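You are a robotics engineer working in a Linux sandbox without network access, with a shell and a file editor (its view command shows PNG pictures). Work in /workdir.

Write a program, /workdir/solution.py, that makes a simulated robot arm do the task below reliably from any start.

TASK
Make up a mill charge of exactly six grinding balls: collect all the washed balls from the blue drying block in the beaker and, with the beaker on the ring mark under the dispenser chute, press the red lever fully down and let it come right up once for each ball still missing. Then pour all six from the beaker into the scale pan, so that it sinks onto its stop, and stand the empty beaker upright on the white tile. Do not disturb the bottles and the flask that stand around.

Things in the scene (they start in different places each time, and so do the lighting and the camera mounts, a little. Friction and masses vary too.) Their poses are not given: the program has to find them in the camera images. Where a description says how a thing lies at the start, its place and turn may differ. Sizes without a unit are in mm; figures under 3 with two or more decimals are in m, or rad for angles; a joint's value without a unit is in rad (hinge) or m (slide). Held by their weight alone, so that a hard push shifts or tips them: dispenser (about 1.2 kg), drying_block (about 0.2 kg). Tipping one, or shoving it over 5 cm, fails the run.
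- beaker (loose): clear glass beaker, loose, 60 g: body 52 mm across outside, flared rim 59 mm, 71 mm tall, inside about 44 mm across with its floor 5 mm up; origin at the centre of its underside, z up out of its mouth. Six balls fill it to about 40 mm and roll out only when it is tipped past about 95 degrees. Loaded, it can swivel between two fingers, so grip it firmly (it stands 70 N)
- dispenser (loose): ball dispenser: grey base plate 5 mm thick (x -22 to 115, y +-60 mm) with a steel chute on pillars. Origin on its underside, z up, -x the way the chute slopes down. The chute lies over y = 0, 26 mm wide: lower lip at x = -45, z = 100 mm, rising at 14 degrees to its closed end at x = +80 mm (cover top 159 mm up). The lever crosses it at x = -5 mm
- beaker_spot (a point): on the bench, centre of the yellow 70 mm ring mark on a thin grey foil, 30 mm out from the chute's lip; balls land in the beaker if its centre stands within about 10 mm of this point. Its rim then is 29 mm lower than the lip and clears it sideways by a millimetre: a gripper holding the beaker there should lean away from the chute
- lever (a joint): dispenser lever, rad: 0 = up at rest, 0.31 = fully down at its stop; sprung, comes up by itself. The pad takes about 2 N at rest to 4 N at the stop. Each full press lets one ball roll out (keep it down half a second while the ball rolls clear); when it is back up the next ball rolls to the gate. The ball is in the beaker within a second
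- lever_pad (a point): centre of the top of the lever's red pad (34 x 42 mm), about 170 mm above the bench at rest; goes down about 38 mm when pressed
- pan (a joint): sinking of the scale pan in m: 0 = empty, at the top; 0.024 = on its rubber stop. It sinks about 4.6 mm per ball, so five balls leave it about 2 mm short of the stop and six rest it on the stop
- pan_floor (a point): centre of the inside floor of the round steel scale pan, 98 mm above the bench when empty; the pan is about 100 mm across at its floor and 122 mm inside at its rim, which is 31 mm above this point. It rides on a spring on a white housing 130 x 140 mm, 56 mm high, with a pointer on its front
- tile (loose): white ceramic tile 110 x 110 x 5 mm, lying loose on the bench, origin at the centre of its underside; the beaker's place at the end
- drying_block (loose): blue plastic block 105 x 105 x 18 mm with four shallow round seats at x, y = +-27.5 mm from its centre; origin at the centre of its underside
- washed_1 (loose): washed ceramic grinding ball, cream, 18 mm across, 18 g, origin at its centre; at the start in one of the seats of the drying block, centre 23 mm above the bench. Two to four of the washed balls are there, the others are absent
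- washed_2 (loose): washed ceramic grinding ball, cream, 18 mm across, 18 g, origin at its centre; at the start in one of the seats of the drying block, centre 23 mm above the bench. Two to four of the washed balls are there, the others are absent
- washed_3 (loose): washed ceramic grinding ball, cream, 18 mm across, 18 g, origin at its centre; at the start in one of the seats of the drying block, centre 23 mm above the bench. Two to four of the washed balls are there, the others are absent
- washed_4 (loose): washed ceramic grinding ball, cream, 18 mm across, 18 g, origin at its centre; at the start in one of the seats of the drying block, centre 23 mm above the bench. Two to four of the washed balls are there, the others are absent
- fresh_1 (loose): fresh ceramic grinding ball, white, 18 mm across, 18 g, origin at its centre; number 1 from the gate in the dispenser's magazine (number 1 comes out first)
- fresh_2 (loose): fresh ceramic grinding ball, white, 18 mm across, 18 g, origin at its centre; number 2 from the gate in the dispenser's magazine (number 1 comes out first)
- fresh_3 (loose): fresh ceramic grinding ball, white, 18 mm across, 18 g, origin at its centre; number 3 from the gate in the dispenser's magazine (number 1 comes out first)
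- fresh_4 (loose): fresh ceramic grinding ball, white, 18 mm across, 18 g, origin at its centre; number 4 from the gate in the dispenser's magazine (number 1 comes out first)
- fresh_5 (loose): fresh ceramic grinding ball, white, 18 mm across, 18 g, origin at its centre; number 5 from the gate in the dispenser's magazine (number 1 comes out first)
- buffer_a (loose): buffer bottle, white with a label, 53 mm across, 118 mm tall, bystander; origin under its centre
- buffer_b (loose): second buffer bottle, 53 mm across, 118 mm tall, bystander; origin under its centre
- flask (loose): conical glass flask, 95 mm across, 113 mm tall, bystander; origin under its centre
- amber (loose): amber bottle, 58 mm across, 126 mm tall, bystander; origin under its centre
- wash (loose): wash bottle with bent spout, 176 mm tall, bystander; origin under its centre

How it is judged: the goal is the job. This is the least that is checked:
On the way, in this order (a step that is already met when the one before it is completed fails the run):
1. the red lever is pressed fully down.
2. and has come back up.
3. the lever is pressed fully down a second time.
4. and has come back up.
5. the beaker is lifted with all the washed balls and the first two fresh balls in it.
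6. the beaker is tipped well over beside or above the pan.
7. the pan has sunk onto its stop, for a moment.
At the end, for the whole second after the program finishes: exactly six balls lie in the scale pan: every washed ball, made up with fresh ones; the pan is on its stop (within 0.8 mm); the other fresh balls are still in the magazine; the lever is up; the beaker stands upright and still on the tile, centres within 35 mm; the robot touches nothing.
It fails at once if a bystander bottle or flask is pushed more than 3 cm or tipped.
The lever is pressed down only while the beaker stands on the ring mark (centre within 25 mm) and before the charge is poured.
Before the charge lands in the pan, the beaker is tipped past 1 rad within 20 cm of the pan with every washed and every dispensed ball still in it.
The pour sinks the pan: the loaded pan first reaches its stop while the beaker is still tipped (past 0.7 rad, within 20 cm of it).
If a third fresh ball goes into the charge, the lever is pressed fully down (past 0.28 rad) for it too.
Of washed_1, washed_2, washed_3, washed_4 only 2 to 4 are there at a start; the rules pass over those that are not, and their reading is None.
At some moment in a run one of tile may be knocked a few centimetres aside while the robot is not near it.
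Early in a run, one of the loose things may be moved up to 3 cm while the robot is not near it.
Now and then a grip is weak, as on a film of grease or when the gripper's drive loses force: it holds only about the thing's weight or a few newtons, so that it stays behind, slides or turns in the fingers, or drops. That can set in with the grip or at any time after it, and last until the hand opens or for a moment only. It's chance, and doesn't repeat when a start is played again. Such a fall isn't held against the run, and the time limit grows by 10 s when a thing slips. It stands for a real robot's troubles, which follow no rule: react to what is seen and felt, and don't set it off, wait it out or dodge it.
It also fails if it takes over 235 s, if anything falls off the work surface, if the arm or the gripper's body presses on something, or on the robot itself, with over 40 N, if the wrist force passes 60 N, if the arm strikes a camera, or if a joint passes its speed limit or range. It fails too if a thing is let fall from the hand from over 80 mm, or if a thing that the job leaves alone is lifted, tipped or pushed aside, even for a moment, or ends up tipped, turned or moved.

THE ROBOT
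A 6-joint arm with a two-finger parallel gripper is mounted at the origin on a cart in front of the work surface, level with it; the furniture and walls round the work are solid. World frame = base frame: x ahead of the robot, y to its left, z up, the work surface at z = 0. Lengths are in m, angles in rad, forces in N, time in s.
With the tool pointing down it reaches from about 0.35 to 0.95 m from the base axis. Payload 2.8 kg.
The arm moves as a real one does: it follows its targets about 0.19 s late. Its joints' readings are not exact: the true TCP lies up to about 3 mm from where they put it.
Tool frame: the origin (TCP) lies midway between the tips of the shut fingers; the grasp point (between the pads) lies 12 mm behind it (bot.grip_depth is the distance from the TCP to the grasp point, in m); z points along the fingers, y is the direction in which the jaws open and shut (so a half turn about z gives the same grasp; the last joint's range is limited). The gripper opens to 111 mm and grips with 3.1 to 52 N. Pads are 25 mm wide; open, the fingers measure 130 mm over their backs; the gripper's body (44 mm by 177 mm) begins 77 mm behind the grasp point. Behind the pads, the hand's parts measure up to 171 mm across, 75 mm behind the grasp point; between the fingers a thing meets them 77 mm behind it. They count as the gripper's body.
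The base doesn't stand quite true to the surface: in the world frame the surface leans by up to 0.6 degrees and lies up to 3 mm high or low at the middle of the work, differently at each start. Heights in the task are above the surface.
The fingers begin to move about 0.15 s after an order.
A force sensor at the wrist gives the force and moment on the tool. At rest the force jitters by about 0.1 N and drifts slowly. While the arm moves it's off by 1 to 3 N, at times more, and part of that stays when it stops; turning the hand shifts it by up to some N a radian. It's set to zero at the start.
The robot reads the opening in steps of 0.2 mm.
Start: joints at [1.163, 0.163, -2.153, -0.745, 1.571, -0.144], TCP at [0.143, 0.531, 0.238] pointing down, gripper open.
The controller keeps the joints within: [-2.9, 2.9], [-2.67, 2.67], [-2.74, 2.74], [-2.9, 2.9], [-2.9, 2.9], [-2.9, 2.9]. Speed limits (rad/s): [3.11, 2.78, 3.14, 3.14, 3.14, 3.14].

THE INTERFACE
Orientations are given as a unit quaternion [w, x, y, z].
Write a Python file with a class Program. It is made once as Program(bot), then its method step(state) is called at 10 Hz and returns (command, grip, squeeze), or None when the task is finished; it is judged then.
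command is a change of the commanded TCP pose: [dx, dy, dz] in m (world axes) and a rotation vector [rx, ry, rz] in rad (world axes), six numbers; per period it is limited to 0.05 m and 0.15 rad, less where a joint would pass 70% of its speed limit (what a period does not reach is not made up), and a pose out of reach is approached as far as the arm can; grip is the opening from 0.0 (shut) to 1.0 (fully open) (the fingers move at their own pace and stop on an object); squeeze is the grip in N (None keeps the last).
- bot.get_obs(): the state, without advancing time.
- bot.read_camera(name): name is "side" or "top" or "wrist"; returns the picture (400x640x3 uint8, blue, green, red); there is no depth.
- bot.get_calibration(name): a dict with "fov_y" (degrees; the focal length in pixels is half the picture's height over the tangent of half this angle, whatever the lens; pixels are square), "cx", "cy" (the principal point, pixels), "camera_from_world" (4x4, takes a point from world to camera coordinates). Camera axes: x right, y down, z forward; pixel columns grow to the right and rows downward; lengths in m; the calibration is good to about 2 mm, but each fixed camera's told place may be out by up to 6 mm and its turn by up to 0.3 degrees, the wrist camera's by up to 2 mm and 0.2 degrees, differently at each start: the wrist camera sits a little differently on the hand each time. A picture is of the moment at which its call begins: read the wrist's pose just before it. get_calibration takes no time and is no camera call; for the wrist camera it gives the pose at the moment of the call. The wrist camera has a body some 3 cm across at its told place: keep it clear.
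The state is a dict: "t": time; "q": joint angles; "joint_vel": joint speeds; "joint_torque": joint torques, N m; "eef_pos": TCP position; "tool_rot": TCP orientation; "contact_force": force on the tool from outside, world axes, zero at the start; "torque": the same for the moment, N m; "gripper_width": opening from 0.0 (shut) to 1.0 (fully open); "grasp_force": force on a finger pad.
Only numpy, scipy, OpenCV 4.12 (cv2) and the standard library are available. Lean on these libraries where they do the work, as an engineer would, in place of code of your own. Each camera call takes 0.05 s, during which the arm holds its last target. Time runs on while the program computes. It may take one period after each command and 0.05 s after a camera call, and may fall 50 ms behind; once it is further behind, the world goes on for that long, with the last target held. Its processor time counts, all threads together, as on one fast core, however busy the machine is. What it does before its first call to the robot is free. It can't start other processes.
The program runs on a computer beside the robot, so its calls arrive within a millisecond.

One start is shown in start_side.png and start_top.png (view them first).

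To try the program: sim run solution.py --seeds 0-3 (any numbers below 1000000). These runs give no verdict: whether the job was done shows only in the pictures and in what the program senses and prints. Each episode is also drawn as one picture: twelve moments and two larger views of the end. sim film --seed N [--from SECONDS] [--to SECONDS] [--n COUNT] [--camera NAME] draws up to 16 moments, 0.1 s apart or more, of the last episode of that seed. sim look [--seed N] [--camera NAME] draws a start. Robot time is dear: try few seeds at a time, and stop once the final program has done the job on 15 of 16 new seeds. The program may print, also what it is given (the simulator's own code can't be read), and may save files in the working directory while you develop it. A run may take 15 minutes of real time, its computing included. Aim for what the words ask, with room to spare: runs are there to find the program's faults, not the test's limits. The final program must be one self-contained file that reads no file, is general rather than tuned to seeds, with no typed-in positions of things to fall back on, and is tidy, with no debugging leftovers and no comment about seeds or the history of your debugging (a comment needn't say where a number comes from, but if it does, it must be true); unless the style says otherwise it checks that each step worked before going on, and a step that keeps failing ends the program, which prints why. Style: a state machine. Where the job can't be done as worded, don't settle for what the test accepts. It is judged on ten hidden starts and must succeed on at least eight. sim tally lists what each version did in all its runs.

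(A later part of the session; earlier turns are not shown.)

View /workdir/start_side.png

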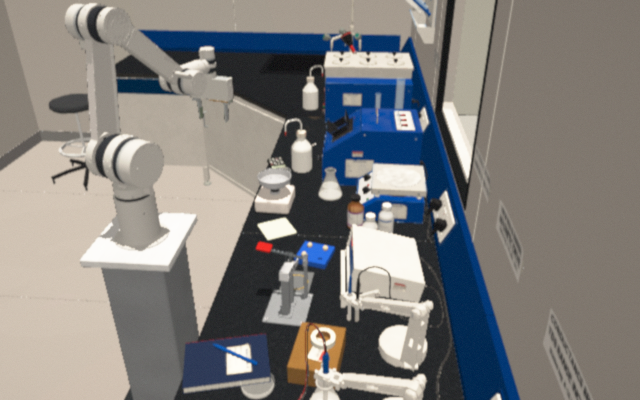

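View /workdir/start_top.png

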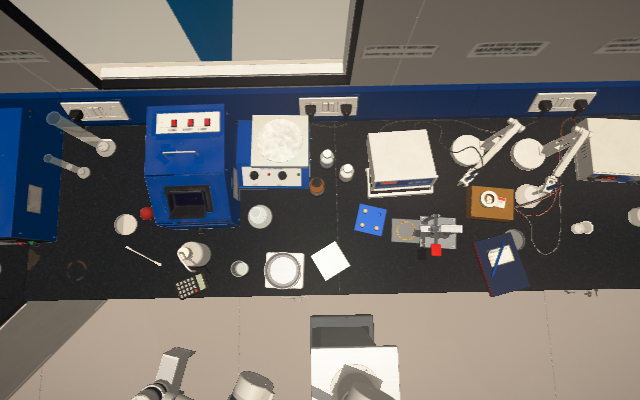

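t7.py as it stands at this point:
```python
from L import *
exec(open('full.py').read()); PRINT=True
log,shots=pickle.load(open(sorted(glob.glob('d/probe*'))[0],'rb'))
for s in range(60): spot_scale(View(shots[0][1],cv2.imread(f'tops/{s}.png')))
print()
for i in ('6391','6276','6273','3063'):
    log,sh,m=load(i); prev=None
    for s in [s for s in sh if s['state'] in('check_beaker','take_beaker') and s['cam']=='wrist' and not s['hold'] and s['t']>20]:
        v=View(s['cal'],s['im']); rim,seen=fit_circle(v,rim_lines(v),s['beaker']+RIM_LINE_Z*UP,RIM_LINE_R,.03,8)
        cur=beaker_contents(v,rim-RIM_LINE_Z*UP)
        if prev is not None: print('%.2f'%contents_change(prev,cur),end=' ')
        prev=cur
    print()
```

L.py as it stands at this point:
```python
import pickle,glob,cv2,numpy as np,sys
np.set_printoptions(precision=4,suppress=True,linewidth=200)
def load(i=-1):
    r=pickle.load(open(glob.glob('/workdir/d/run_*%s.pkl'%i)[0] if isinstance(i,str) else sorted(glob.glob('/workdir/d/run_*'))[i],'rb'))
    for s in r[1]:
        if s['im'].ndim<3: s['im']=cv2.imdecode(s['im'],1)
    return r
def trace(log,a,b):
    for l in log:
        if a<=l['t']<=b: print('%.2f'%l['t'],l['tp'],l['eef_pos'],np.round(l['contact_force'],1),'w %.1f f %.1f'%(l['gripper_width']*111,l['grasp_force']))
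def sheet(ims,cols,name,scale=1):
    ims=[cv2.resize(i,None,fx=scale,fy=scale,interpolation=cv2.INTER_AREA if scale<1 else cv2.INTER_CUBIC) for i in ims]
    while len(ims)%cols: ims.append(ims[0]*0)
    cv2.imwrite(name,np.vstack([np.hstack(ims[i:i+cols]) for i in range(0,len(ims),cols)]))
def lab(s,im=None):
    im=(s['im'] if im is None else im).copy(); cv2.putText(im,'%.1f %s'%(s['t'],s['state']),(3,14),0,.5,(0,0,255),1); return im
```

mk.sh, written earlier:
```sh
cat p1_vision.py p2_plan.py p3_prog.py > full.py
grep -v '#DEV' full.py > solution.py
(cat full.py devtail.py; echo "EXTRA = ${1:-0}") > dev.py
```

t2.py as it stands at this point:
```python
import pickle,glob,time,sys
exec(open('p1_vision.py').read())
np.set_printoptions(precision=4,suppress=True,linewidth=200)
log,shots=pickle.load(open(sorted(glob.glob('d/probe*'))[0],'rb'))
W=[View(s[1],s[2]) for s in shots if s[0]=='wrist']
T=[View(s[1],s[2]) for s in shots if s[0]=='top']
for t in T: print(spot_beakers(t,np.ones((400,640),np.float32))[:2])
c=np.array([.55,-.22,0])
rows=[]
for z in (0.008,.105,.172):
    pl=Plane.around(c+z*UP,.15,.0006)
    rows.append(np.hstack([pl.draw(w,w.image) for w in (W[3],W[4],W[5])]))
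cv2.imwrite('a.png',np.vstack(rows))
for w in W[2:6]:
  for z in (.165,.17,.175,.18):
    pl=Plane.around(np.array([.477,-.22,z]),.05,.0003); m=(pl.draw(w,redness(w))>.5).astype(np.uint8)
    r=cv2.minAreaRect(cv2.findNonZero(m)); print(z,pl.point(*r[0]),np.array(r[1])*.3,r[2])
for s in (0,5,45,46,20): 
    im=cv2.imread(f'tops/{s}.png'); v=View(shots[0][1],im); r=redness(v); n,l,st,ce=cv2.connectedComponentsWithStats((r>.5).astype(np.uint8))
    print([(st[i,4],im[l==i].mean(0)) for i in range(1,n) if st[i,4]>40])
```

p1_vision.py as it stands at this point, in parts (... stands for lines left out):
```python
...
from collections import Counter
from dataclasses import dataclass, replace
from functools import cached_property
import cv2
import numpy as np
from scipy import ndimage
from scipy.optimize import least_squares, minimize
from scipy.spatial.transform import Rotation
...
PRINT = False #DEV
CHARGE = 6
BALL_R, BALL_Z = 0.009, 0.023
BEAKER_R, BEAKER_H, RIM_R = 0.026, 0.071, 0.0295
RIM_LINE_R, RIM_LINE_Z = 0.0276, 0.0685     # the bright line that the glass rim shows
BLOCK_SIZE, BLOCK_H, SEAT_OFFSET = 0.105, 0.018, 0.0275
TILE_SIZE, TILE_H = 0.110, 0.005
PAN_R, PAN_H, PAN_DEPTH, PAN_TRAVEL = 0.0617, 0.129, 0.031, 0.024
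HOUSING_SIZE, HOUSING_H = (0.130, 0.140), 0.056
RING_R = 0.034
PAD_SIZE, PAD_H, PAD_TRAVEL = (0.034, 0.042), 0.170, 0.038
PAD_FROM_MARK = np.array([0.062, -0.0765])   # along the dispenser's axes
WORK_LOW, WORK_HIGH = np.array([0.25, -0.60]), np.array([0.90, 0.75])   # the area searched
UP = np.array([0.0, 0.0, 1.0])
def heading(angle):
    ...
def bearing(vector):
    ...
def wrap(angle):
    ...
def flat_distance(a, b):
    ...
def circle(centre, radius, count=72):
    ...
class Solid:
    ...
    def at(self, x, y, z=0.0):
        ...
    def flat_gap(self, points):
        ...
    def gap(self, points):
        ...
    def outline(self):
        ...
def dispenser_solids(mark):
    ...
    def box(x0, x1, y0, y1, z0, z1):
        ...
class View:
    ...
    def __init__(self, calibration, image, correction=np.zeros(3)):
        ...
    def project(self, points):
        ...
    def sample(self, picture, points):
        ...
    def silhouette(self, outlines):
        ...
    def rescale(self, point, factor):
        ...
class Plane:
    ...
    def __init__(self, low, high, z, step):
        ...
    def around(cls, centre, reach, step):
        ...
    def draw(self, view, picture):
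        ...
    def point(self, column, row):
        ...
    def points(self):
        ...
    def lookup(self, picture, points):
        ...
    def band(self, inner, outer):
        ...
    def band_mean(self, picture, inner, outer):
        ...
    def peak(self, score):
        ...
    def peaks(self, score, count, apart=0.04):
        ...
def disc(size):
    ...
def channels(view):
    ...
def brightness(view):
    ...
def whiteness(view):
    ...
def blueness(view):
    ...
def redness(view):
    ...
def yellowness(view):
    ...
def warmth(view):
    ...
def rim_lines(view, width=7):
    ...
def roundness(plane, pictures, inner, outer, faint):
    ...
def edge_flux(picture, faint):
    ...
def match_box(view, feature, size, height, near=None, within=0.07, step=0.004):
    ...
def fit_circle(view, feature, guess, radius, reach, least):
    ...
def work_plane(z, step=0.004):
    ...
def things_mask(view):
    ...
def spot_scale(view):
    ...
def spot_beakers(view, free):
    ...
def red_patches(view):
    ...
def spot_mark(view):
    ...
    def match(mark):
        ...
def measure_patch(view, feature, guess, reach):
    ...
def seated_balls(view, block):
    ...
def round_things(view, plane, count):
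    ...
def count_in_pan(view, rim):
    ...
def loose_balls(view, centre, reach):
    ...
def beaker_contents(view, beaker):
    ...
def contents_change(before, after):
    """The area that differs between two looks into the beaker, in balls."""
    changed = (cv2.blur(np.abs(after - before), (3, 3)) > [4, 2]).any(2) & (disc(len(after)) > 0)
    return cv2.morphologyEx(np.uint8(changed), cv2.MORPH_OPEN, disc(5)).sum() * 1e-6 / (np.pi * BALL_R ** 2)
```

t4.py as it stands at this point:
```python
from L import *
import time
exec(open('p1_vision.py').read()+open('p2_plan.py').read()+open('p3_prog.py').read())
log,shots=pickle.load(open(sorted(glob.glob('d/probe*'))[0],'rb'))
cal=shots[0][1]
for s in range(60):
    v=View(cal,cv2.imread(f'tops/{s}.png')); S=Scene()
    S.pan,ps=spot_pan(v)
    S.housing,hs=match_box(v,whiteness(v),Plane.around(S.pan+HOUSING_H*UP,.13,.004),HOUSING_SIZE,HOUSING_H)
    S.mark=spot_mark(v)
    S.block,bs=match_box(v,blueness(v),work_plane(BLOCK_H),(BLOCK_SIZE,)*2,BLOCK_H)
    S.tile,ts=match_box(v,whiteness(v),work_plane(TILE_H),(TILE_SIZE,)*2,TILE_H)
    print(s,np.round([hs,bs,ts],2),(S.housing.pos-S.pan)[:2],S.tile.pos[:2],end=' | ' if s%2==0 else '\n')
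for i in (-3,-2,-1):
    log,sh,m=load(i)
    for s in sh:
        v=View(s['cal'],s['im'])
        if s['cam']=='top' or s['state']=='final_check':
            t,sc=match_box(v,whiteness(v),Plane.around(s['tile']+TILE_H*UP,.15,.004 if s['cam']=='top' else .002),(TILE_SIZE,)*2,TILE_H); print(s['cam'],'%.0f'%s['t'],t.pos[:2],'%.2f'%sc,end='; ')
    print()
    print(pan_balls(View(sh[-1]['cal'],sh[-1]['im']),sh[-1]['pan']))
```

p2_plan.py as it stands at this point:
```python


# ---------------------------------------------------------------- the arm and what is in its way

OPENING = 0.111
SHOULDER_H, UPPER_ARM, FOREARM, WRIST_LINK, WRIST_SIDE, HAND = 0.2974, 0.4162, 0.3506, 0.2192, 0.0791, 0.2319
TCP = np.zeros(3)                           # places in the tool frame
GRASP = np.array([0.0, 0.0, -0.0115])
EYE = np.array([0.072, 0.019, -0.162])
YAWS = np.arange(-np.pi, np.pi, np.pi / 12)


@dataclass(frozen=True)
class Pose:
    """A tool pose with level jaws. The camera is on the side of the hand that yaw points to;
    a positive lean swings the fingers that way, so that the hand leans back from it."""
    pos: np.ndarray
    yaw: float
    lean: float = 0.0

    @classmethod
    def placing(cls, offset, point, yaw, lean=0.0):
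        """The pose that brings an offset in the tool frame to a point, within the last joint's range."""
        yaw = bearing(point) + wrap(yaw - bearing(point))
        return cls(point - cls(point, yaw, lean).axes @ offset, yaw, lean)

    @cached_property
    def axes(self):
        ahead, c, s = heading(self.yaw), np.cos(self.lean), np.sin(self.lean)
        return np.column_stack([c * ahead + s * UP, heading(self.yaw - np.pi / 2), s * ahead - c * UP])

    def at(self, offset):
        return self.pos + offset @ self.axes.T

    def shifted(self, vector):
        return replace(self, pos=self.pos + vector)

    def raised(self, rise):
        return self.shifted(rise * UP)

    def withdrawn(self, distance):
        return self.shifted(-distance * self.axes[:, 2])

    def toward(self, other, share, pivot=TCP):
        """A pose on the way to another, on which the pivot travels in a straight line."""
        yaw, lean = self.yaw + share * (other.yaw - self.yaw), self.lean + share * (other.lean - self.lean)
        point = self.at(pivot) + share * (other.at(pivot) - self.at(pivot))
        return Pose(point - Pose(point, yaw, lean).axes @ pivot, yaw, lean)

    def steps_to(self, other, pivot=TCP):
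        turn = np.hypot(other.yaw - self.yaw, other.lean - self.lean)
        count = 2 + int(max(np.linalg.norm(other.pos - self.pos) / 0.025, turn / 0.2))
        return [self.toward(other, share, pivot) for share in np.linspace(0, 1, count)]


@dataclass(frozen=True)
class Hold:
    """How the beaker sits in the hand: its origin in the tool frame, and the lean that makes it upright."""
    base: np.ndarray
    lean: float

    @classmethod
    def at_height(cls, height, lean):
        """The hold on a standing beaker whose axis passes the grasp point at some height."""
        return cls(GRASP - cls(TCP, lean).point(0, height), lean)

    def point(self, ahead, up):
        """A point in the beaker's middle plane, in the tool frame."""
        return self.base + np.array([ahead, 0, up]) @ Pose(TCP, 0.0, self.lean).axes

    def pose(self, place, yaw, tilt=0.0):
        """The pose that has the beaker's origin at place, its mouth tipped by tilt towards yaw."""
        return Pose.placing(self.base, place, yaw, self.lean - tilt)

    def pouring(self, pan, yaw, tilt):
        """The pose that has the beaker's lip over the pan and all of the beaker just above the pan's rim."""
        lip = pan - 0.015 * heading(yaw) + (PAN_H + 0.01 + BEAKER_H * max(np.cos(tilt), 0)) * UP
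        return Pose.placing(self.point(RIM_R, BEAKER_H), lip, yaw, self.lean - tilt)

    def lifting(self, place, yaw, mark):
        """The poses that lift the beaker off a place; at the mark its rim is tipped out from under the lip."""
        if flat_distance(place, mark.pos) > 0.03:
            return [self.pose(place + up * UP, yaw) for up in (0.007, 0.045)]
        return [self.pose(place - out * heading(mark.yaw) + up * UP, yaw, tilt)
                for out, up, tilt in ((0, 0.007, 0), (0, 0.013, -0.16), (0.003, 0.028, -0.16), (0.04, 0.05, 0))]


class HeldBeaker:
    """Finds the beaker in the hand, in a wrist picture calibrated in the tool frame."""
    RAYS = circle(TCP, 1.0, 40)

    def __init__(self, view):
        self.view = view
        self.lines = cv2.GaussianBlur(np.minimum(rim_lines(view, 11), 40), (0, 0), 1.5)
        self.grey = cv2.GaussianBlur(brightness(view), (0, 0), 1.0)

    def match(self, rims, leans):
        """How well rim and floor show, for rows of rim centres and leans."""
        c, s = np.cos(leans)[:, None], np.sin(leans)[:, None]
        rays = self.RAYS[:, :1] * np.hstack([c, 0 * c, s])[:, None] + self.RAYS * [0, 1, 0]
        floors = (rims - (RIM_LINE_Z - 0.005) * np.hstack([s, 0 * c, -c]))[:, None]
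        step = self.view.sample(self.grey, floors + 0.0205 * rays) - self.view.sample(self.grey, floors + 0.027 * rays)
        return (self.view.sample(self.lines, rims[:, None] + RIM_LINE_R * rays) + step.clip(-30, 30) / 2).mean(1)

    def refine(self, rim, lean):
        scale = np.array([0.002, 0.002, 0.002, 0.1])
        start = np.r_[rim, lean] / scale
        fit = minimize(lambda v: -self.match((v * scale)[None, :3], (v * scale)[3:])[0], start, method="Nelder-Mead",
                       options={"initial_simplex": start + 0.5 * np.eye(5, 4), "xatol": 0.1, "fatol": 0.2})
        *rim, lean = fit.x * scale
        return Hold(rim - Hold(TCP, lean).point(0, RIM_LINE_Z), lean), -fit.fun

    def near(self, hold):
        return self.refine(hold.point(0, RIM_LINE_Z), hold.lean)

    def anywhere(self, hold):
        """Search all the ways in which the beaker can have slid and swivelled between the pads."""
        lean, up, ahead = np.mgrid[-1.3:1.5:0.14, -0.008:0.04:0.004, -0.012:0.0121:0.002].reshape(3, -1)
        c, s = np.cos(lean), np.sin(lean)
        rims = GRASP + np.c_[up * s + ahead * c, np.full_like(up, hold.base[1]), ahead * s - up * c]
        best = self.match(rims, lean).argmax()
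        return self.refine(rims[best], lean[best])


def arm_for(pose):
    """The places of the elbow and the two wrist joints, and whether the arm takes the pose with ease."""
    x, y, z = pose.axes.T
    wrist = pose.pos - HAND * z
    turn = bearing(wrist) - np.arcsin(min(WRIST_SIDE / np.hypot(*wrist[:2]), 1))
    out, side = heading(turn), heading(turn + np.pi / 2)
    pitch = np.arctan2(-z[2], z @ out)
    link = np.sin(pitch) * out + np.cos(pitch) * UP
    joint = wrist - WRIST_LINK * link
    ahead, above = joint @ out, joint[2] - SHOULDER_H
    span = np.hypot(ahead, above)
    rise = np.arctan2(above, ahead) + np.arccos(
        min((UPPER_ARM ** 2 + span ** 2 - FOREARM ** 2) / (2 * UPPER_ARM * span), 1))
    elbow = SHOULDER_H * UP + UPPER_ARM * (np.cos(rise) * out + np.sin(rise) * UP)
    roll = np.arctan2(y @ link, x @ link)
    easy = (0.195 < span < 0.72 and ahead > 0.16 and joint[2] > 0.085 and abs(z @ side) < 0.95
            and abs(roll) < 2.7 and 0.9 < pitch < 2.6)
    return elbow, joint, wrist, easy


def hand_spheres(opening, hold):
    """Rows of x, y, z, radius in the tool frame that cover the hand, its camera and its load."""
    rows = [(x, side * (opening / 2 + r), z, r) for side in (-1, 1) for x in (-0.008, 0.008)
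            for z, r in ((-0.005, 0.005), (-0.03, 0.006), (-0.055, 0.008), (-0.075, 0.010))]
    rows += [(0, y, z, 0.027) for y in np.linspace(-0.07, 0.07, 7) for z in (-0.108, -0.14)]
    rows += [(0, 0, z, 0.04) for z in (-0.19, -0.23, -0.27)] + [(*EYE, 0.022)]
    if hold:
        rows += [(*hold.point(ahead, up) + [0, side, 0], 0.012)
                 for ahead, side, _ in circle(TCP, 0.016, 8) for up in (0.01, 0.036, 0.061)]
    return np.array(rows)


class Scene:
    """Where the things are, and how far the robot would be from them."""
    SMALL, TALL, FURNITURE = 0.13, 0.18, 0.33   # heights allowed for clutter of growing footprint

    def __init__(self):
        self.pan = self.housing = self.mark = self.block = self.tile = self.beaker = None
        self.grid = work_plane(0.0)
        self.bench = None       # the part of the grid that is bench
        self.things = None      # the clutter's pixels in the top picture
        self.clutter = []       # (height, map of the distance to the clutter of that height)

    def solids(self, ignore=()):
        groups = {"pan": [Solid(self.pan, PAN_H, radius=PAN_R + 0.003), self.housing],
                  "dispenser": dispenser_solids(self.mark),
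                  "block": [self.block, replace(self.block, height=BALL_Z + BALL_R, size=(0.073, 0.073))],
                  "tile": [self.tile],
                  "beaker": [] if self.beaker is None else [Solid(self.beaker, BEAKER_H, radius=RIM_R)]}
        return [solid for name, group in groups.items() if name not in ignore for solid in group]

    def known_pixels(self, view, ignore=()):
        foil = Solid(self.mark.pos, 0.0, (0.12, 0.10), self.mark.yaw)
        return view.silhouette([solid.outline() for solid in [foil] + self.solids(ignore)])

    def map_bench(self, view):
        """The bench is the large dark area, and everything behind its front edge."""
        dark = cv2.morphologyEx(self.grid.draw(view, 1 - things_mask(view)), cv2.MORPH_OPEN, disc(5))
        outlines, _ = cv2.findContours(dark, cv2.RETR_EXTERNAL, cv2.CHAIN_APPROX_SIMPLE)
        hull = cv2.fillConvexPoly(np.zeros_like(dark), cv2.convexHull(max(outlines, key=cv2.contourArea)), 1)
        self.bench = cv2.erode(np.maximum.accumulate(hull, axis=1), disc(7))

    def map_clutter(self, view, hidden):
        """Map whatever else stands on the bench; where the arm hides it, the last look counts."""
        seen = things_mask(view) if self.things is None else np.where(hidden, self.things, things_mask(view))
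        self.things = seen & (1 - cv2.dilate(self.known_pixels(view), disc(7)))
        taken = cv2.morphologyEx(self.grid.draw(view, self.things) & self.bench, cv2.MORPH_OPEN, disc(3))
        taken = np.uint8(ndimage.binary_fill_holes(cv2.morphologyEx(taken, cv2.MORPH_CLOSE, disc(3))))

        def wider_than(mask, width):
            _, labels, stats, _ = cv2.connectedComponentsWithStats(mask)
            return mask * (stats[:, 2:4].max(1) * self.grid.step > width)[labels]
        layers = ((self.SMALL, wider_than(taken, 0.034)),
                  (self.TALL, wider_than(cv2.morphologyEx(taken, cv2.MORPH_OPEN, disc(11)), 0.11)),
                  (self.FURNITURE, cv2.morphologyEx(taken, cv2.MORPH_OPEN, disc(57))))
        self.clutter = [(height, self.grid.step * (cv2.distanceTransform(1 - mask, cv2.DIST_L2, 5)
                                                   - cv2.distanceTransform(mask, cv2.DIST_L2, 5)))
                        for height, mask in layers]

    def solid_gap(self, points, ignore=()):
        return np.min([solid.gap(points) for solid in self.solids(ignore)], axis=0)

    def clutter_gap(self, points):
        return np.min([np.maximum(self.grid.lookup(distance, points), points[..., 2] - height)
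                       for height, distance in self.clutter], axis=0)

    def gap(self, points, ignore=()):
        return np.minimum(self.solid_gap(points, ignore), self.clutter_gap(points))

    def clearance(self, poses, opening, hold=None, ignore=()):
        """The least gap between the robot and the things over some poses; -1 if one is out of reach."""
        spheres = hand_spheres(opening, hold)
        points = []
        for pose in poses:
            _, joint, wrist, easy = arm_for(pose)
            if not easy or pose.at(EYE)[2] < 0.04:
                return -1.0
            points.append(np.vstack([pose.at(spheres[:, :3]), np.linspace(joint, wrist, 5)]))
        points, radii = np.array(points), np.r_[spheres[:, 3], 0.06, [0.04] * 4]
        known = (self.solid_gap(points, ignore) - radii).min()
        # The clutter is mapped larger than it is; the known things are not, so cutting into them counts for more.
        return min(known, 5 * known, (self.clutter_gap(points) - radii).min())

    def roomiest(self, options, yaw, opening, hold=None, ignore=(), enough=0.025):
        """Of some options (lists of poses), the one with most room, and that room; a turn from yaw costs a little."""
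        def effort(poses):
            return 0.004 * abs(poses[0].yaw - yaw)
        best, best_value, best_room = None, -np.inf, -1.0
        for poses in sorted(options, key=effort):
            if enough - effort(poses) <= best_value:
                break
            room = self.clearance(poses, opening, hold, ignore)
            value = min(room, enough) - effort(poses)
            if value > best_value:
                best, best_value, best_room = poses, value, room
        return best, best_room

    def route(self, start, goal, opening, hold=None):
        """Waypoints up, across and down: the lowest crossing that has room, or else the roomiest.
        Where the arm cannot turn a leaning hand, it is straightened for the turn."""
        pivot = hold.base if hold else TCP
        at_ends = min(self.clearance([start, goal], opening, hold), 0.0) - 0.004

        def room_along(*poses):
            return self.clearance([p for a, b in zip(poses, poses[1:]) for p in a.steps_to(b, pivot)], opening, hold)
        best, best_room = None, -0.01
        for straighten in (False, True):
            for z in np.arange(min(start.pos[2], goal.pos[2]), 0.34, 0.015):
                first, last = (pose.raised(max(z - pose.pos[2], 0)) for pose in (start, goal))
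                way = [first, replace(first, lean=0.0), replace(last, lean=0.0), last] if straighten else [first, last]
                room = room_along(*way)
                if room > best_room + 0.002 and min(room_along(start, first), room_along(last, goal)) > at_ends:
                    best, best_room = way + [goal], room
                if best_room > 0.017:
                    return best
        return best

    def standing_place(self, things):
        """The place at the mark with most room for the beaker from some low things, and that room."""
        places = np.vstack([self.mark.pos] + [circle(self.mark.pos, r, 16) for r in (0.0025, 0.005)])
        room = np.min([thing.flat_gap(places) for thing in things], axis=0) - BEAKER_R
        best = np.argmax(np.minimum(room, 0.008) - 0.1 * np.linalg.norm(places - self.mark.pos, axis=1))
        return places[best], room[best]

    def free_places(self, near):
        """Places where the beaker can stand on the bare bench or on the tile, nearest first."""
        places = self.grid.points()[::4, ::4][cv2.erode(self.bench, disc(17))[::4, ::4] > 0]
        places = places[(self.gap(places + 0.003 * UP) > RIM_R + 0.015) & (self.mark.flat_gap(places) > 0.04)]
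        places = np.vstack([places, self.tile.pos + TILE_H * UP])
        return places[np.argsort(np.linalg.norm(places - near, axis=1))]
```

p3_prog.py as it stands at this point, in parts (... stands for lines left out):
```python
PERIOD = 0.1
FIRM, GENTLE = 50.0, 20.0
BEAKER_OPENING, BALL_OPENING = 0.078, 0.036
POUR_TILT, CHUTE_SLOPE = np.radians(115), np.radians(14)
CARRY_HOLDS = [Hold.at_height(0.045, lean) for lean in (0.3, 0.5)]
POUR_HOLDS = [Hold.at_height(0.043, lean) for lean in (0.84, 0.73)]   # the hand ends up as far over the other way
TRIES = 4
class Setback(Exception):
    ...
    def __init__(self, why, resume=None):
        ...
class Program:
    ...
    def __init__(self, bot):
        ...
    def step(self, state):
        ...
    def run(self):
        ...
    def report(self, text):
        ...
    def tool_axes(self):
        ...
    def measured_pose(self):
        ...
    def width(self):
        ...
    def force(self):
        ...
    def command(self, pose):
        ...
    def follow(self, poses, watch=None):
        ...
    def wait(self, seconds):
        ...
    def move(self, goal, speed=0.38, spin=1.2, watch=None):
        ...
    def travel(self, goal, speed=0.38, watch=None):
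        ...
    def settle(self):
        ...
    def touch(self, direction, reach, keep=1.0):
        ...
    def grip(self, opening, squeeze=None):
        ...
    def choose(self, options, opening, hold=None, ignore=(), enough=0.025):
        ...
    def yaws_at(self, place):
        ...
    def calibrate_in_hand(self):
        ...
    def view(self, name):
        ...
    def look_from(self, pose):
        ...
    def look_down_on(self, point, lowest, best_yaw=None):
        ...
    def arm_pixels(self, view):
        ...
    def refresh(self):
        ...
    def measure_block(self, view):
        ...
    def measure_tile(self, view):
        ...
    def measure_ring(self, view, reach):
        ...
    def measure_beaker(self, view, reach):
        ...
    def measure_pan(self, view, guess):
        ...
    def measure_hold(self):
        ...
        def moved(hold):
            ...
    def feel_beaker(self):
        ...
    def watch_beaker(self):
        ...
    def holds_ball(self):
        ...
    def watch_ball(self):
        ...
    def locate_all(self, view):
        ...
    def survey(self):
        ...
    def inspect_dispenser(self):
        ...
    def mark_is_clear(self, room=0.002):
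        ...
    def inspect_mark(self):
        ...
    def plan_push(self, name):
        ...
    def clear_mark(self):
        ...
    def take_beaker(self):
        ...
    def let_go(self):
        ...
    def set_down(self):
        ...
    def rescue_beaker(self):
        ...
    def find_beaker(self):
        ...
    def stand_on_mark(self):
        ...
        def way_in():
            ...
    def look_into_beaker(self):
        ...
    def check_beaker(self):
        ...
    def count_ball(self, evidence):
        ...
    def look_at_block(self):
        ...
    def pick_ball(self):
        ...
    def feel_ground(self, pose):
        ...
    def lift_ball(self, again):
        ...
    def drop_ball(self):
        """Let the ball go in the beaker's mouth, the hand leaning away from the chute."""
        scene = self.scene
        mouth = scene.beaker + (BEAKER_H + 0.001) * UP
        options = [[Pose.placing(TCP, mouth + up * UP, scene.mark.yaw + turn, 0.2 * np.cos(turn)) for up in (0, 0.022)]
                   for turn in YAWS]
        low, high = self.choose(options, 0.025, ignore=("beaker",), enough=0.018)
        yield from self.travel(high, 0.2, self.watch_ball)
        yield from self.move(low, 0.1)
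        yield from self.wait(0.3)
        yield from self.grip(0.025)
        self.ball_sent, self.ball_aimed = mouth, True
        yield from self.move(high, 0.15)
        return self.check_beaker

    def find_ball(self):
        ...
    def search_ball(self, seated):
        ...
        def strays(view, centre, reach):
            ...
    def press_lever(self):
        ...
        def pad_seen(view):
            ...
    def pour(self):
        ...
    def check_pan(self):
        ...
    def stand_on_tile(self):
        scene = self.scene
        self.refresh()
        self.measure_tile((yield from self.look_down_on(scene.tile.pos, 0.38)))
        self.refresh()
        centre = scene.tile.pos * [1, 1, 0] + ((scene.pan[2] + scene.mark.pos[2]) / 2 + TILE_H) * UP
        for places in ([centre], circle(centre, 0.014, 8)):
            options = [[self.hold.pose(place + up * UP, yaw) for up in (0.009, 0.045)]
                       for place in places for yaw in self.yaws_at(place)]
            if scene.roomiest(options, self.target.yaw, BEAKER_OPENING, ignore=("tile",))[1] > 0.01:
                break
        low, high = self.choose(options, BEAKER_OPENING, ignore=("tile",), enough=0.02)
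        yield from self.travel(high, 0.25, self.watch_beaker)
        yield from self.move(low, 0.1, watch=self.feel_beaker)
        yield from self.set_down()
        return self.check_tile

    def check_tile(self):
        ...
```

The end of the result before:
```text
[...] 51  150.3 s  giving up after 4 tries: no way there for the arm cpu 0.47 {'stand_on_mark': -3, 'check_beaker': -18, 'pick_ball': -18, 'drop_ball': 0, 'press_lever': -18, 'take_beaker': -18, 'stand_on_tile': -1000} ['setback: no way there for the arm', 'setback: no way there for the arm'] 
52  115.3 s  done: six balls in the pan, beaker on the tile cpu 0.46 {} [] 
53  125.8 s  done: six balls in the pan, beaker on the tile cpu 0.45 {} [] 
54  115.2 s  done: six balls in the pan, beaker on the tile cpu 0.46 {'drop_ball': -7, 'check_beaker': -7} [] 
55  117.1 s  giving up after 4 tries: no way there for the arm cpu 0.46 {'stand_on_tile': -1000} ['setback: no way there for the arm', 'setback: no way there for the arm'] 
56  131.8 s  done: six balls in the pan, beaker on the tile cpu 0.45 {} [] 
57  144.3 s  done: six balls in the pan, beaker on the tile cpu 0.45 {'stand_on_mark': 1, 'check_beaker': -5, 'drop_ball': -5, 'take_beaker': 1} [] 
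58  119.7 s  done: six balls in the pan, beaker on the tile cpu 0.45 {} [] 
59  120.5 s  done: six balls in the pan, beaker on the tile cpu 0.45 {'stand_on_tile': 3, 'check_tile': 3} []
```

```bash
cd /workdir; python3 - <<'E'
def sub(s,a,b):
    assert a in s,a
    return s.replace(a,b)
s=open('p1_vision.py').read()
s=sub(s,"    changed = (cv2.blur(np.abs(after - before), (3, 3)) > [4, 2])","    difference = after - before\n    difference -= np.median(difference, axis=(0, 1))    # the exposure drifts\n    changed = (cv2.blur(np.abs(difference), (3, 3)) > [4, 2])")
open('p1_vision.py','w').write(s)
s=open('p2_plan.py').read()
s=sub(s,'''and whether the arm takes the pose with ease."""''','''and how far inside the arm's range the pose is."""''')
s=sub(s,'''    easy = (0.195 < span < 0.72 and ahead > 0.16 and joint[2] > 0.085 and abs(z @ side) < 0.95
            and abs(roll) < 2.7 and 0.9 < pitch < 2.6)
    return elbow, joint, wrist, easy''','''    margin = min(span - 0.185, 0.75 - span, ahead - 0.15, joint[2] - 0.065,
                 0.97 - abs(z @ side), (2.85 - abs(roll)) / 10, (pitch - 0.7) / 10, (2.8 - pitch) / 10)
    return elbow, joint, wrist, margin''')
s=sub(s,"def clearance(self, poses, opening, hold=None, ignore=()):","def clearance(self, poses, opening, hold=None, ignore=(), spare=0.0):")
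s=sub(s,'''            _, joint, wrist, easy = arm_for(pose)
            if not easy or''','''            _, joint, wrist, margin = arm_for(pose)
            if margin < spare or''')
s=sub(s,'''    def roomiest(self, options, yaw, opening, hold=None, ignore=(), enough=0.025):
        """Of some options (lists of poses), the one with most room, and that room; a turn from yaw costs a little."""
''','''    def roomiest(self, options, yaw, opening, hold=None, ignore=(), enough=0.025):
        """Of some options (lists of poses), the one with most room, and that room; a turn from yaw costs a little.
        Only those count that leave the arm range to spare, also for coming down from above."""
''')
s=sub(s,'''            room = self.clearance(poses, opening, hold, ignore)
            value''','''            from_above = all(arm_for(poses[0].raised(rise))[3] > 0.01 for rise in (0.06, 0.12, 0.18, 0.24))
            room = self.clearance(poses, opening, hold, ignore, 0.018) if from_above else -1.0
            value''')
s=sub(s,"cv2.MORPH_OPEN, disc(57))","cv2.MORPH_OPEN, np.ones((71, 71), np.uint8))")
open('p2_plan.py','w').write(s)
s=open('p3_prog.py').read()
s=sub(s,'''        options = [[Pose.placing(TCP, mouth + up * UP, scene.mark.yaw + turn, 0.2 * np.cos(turn)) for up in (0, 0.022)]
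                   for turn in YAWS]''','''        options = [[Pose.placing(TCP, mouth + up * UP, scene.mark.yaw + turn, lean) for up in (0, 0.022)]
                   for turn in YAWS for lean in (0.2 * np.cos(turn), -0.25)]''')
s=sub(s,'''            options = [[self.hold.pose(place + up * UP, yaw) for up in (0.009, 0.045)]
                       for place in places for yaw in self.yaws_at(place)]
''','''            lows = [self.hold.pose(place + 0.009 * UP, yaw) for place in places for yaw in self.yaws_at(place)]
            options = [[low, low.raised(0.036), low.withdrawn(0.065), low.raised(-0.009)] for low in lows]
''').replace("low, high = self.choose(options, BEAKER_OPENING, ignore=(\"tile\",), enough=0.02)","low, high, *_ = self.choose(options, BEAKER_OPENING, ignore=(\"tile\",), enough=0.02)")
open('p3_prog.py','w').write(s)
E
sh mk.sh
for k in 0 1 2; do python3 mock.py $(seq $((k*20)) $((k*20+19))) | grep cpu > mock$k.txt & done
sed -i 's/^for s in range(60).*//' t7.py
cat >> t7.py <<'E'
T,S=View(shots[0][1],shots[0][2]),View(shots[1][1],shots[1][2])
def tri(a,b):
    X=cv2.triangulatePoints(T.matrix,S.matrix,np.array(a,float).reshape(2,1)/2.5,np.array(b,float).reshape(2,1)); X=X[:3,0]/X[3]; print(X,S.project(X))
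tri((930,458),(347,224)); tri((1085,442),(356,275)); tri((1058,328),(415,285)); tri((348,445),(333,100))
cv2.imwrite('a.png',cv2.resize(shots[1][2][60:330,240:460],None,fx=4,fy=4,interpolation=cv2.INTER_CUBIC))
E
python3 t7.py; wait; cat mock?.txt | grep -v 'on the tile cpu .... {} \[\]'
```

View /workdir/a.png

```text

1.17 2.61 2.96 1.72 0.96 1.03 0.32 
1.22 2.67 1.16 4.00 
1.06 2.18 1.17 3.35 1.60 1.29 
1.18 2.60 1.16 1.43 1.60 1.16 
[ 0.7355 -0.0858  0.124 ] [346.9777 224.0041]
[ 0.7641 -0.3145  0.1034] [354.681  275.2338]
[ 0.9391 -0.2997  0.0685] [415.4917 284.8594]
[0.6806 0.6552 0.2749] [340.0922  97.8693]
4  139.6 s  done: six balls in the pan, beaker on the tile cpu 0.45 {} ['setback: something lies on the ring mark'] shove 0.005
13  113.5 s  done: six balls in the pan, beaker on the tile cpu 0.45 {'take_beaker': -16, 'pour': -9} [] 
19  128.9 s  done: six balls in the pan, beaker on the tile cpu 0.45 {'stand_on_mark': -14, 'check_beaker': -14, 'drop_ball': -8, 'take_beaker': -14, 'pour': 2} [] 
20  125.2 s  done: six balls in the pan, beaker on the tile cpu 0.46 {'drop_ball': 1, 'check_beaker': 1} [] 
21  129.2 s  done: six balls in the pan, beaker on the tile cpu 0.45 {} ['setback: something lies on the ring mark'] shove 0.022
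22  114.8 s  done: six balls in the pan, beaker on the tile cpu 0.45 {'pour': 0} [] 
24  128.9 s  done: six balls in the pan, beaker on the tile cpu 0.46 {'clear_mark': 4} ['setback: something lies on the ring mark'] shove 0.038
27  125.9 s  done: six balls in the pan, beaker on the tile cpu 0.46 {'stand_on_mark': 1, 'check_beaker': -7, 'drop_ball': -7, 'take_beaker': 0} [] 
28  127.4 s  done: six balls in the pan, beaker on the tile cpu 0.44 {} ['setback: something lies on the ring mark'] shove 0.037
37  130.2 s  done: six balls in the pan, beaker on the tile cpu 0.44 {} ['setback: something lies on the ring mark'] 
38  124.4 s  done: six balls in the pan, beaker on the tile cpu 0.44 {} ['setback: something lies on the ring mark'] shove 0.017
48  116.7 s  done: six balls in the pan, beaker on the tile cpu 0.45 {'drop_ball': 1, 'check_beaker': 1} [] 
51  129.8 s  done: six balls in the pan, beaker on the tile cpu 0.45 {'stand_on_mark': -3, 'drop_ball': 0, 'check_beaker': 0} [] 
54  119.8 s  done: six balls in the pan, beaker on the tile cpu 0.46 {'drop_ball': -7, 'check_beaker': -7} [] 
55  108.2 s  giving up after 4 tries: no room for the hand cpu 0.45 {} ['setback: no room for the hand', 'setback: no room for the hand'] 
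57  123.2 s  done: six balls in the pan, beaker on the tile cpu 0.43 {'stand_on_mark': 1, 'check_beaker': -5, 'drop_ball': -5, 'take_beaker': 1} []
```

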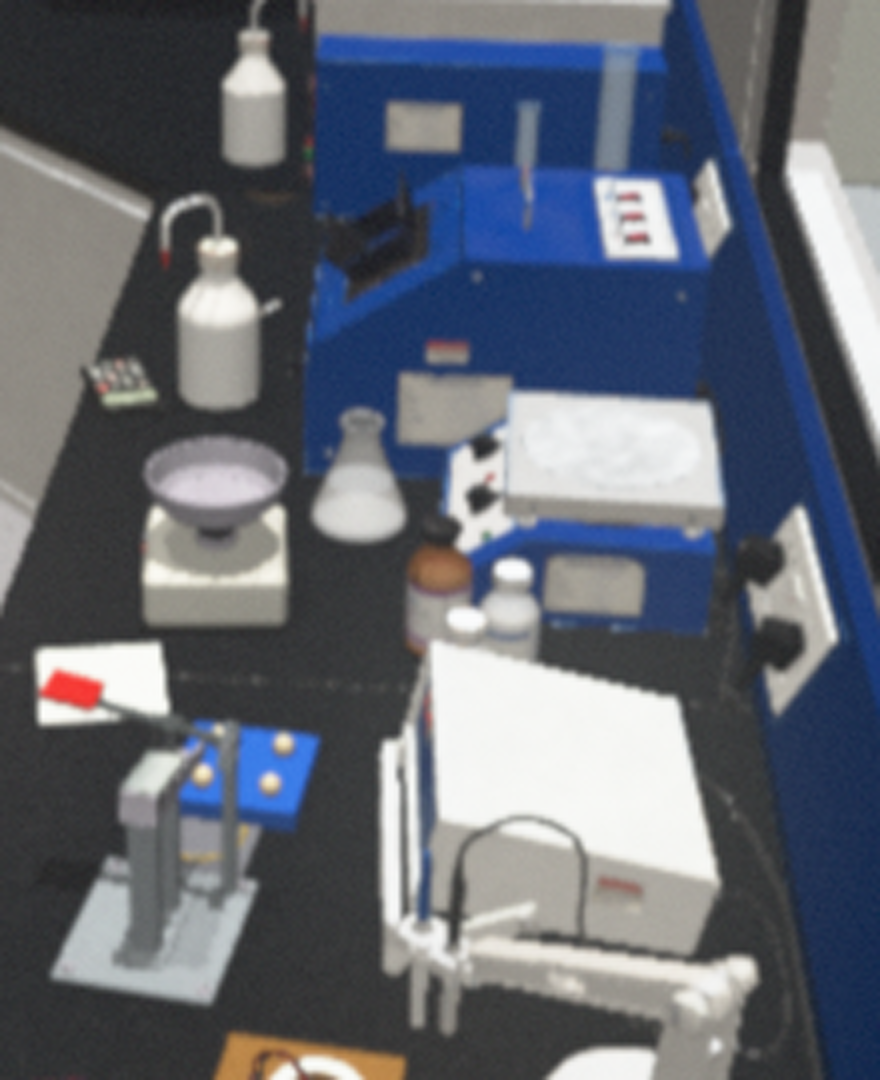

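```bash
cd /workdir; cat > t8.py <<'E'
from L import *
exec(open('full.py').read())
def contents(view,beaker):
    return Plane.around(beaker + 0.017 * UP, 0.019, 0.001).draw(view, np.float32(view.image))
def change(before,after):
    gain=np.median((after+1)/(before+1))
    top=255*min(gain,1)
    d=np.minimum(after,top)-np.minimum(before*gain,top)
    d=np.dstack([d.mean(2),d[...,2]-d[...,0]])
    changed = (cv2.blur(np.abs(d), (3, 3)) > [4, 2]).any(2) & (disc(len(after)) > 0)
    return gain,cv2.morphologyEx(np.uint8(changed), cv2.MORPH_OPEN, disc(5)).sum() * 1e-6 / (np.pi * BALL_R ** 2),d
o=[]
for i in ('6391','6276','6273','3063'):
    log,sh,m=load(i); prev=None
    for s in [s for s in sh if s['state'] in('check_beaker','take_beaker') and s['cam']=='wrist' and not s['hold'] and s['t']>20]:
        v=View(s['cal'],s['im']); rim,seen=fit_circle(v,rim_lines(v),s['beaker']+RIM_LINE_Z*UP,RIM_LINE_R,.03,8)
        cur=contents(v,rim-RIM_LINE_Z*UP)
        if prev is not None:
            g,c,d=change(prev,cur); print('%.3f %.2f |'%(g,c),end=' '); o.append(np.uint8(np.clip(128+10*np.dstack([d[...,0],d[...,0],d[...,1]*2]),0,255)))
        prev=cur
    print()
sheet(o,7,'a.png',5)
E
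python3 t8.py
```

View /workdir/a.png

```text
1.030 1.17 | 1.013 2.62 | 1.016 2.98 | 1.004 1.73 | 0.998 0.97 | 1.000 1.03 | 0.982 0.00 | 
1.000 1.22 | 0.999 2.67 | 0.999 1.16 | 0.994 3.92 | 
1.000 1.06 | 1.000 2.19 | 1.000 1.17 | 0.997 3.33 | 1.000 1.62 | 1.000 1.29 | 
0.967 1.23 | 1.002 2.61 | 1.000 1.17 | 1.004 1.43 | 1.002 1.58 | 0.999 1.15 |
```

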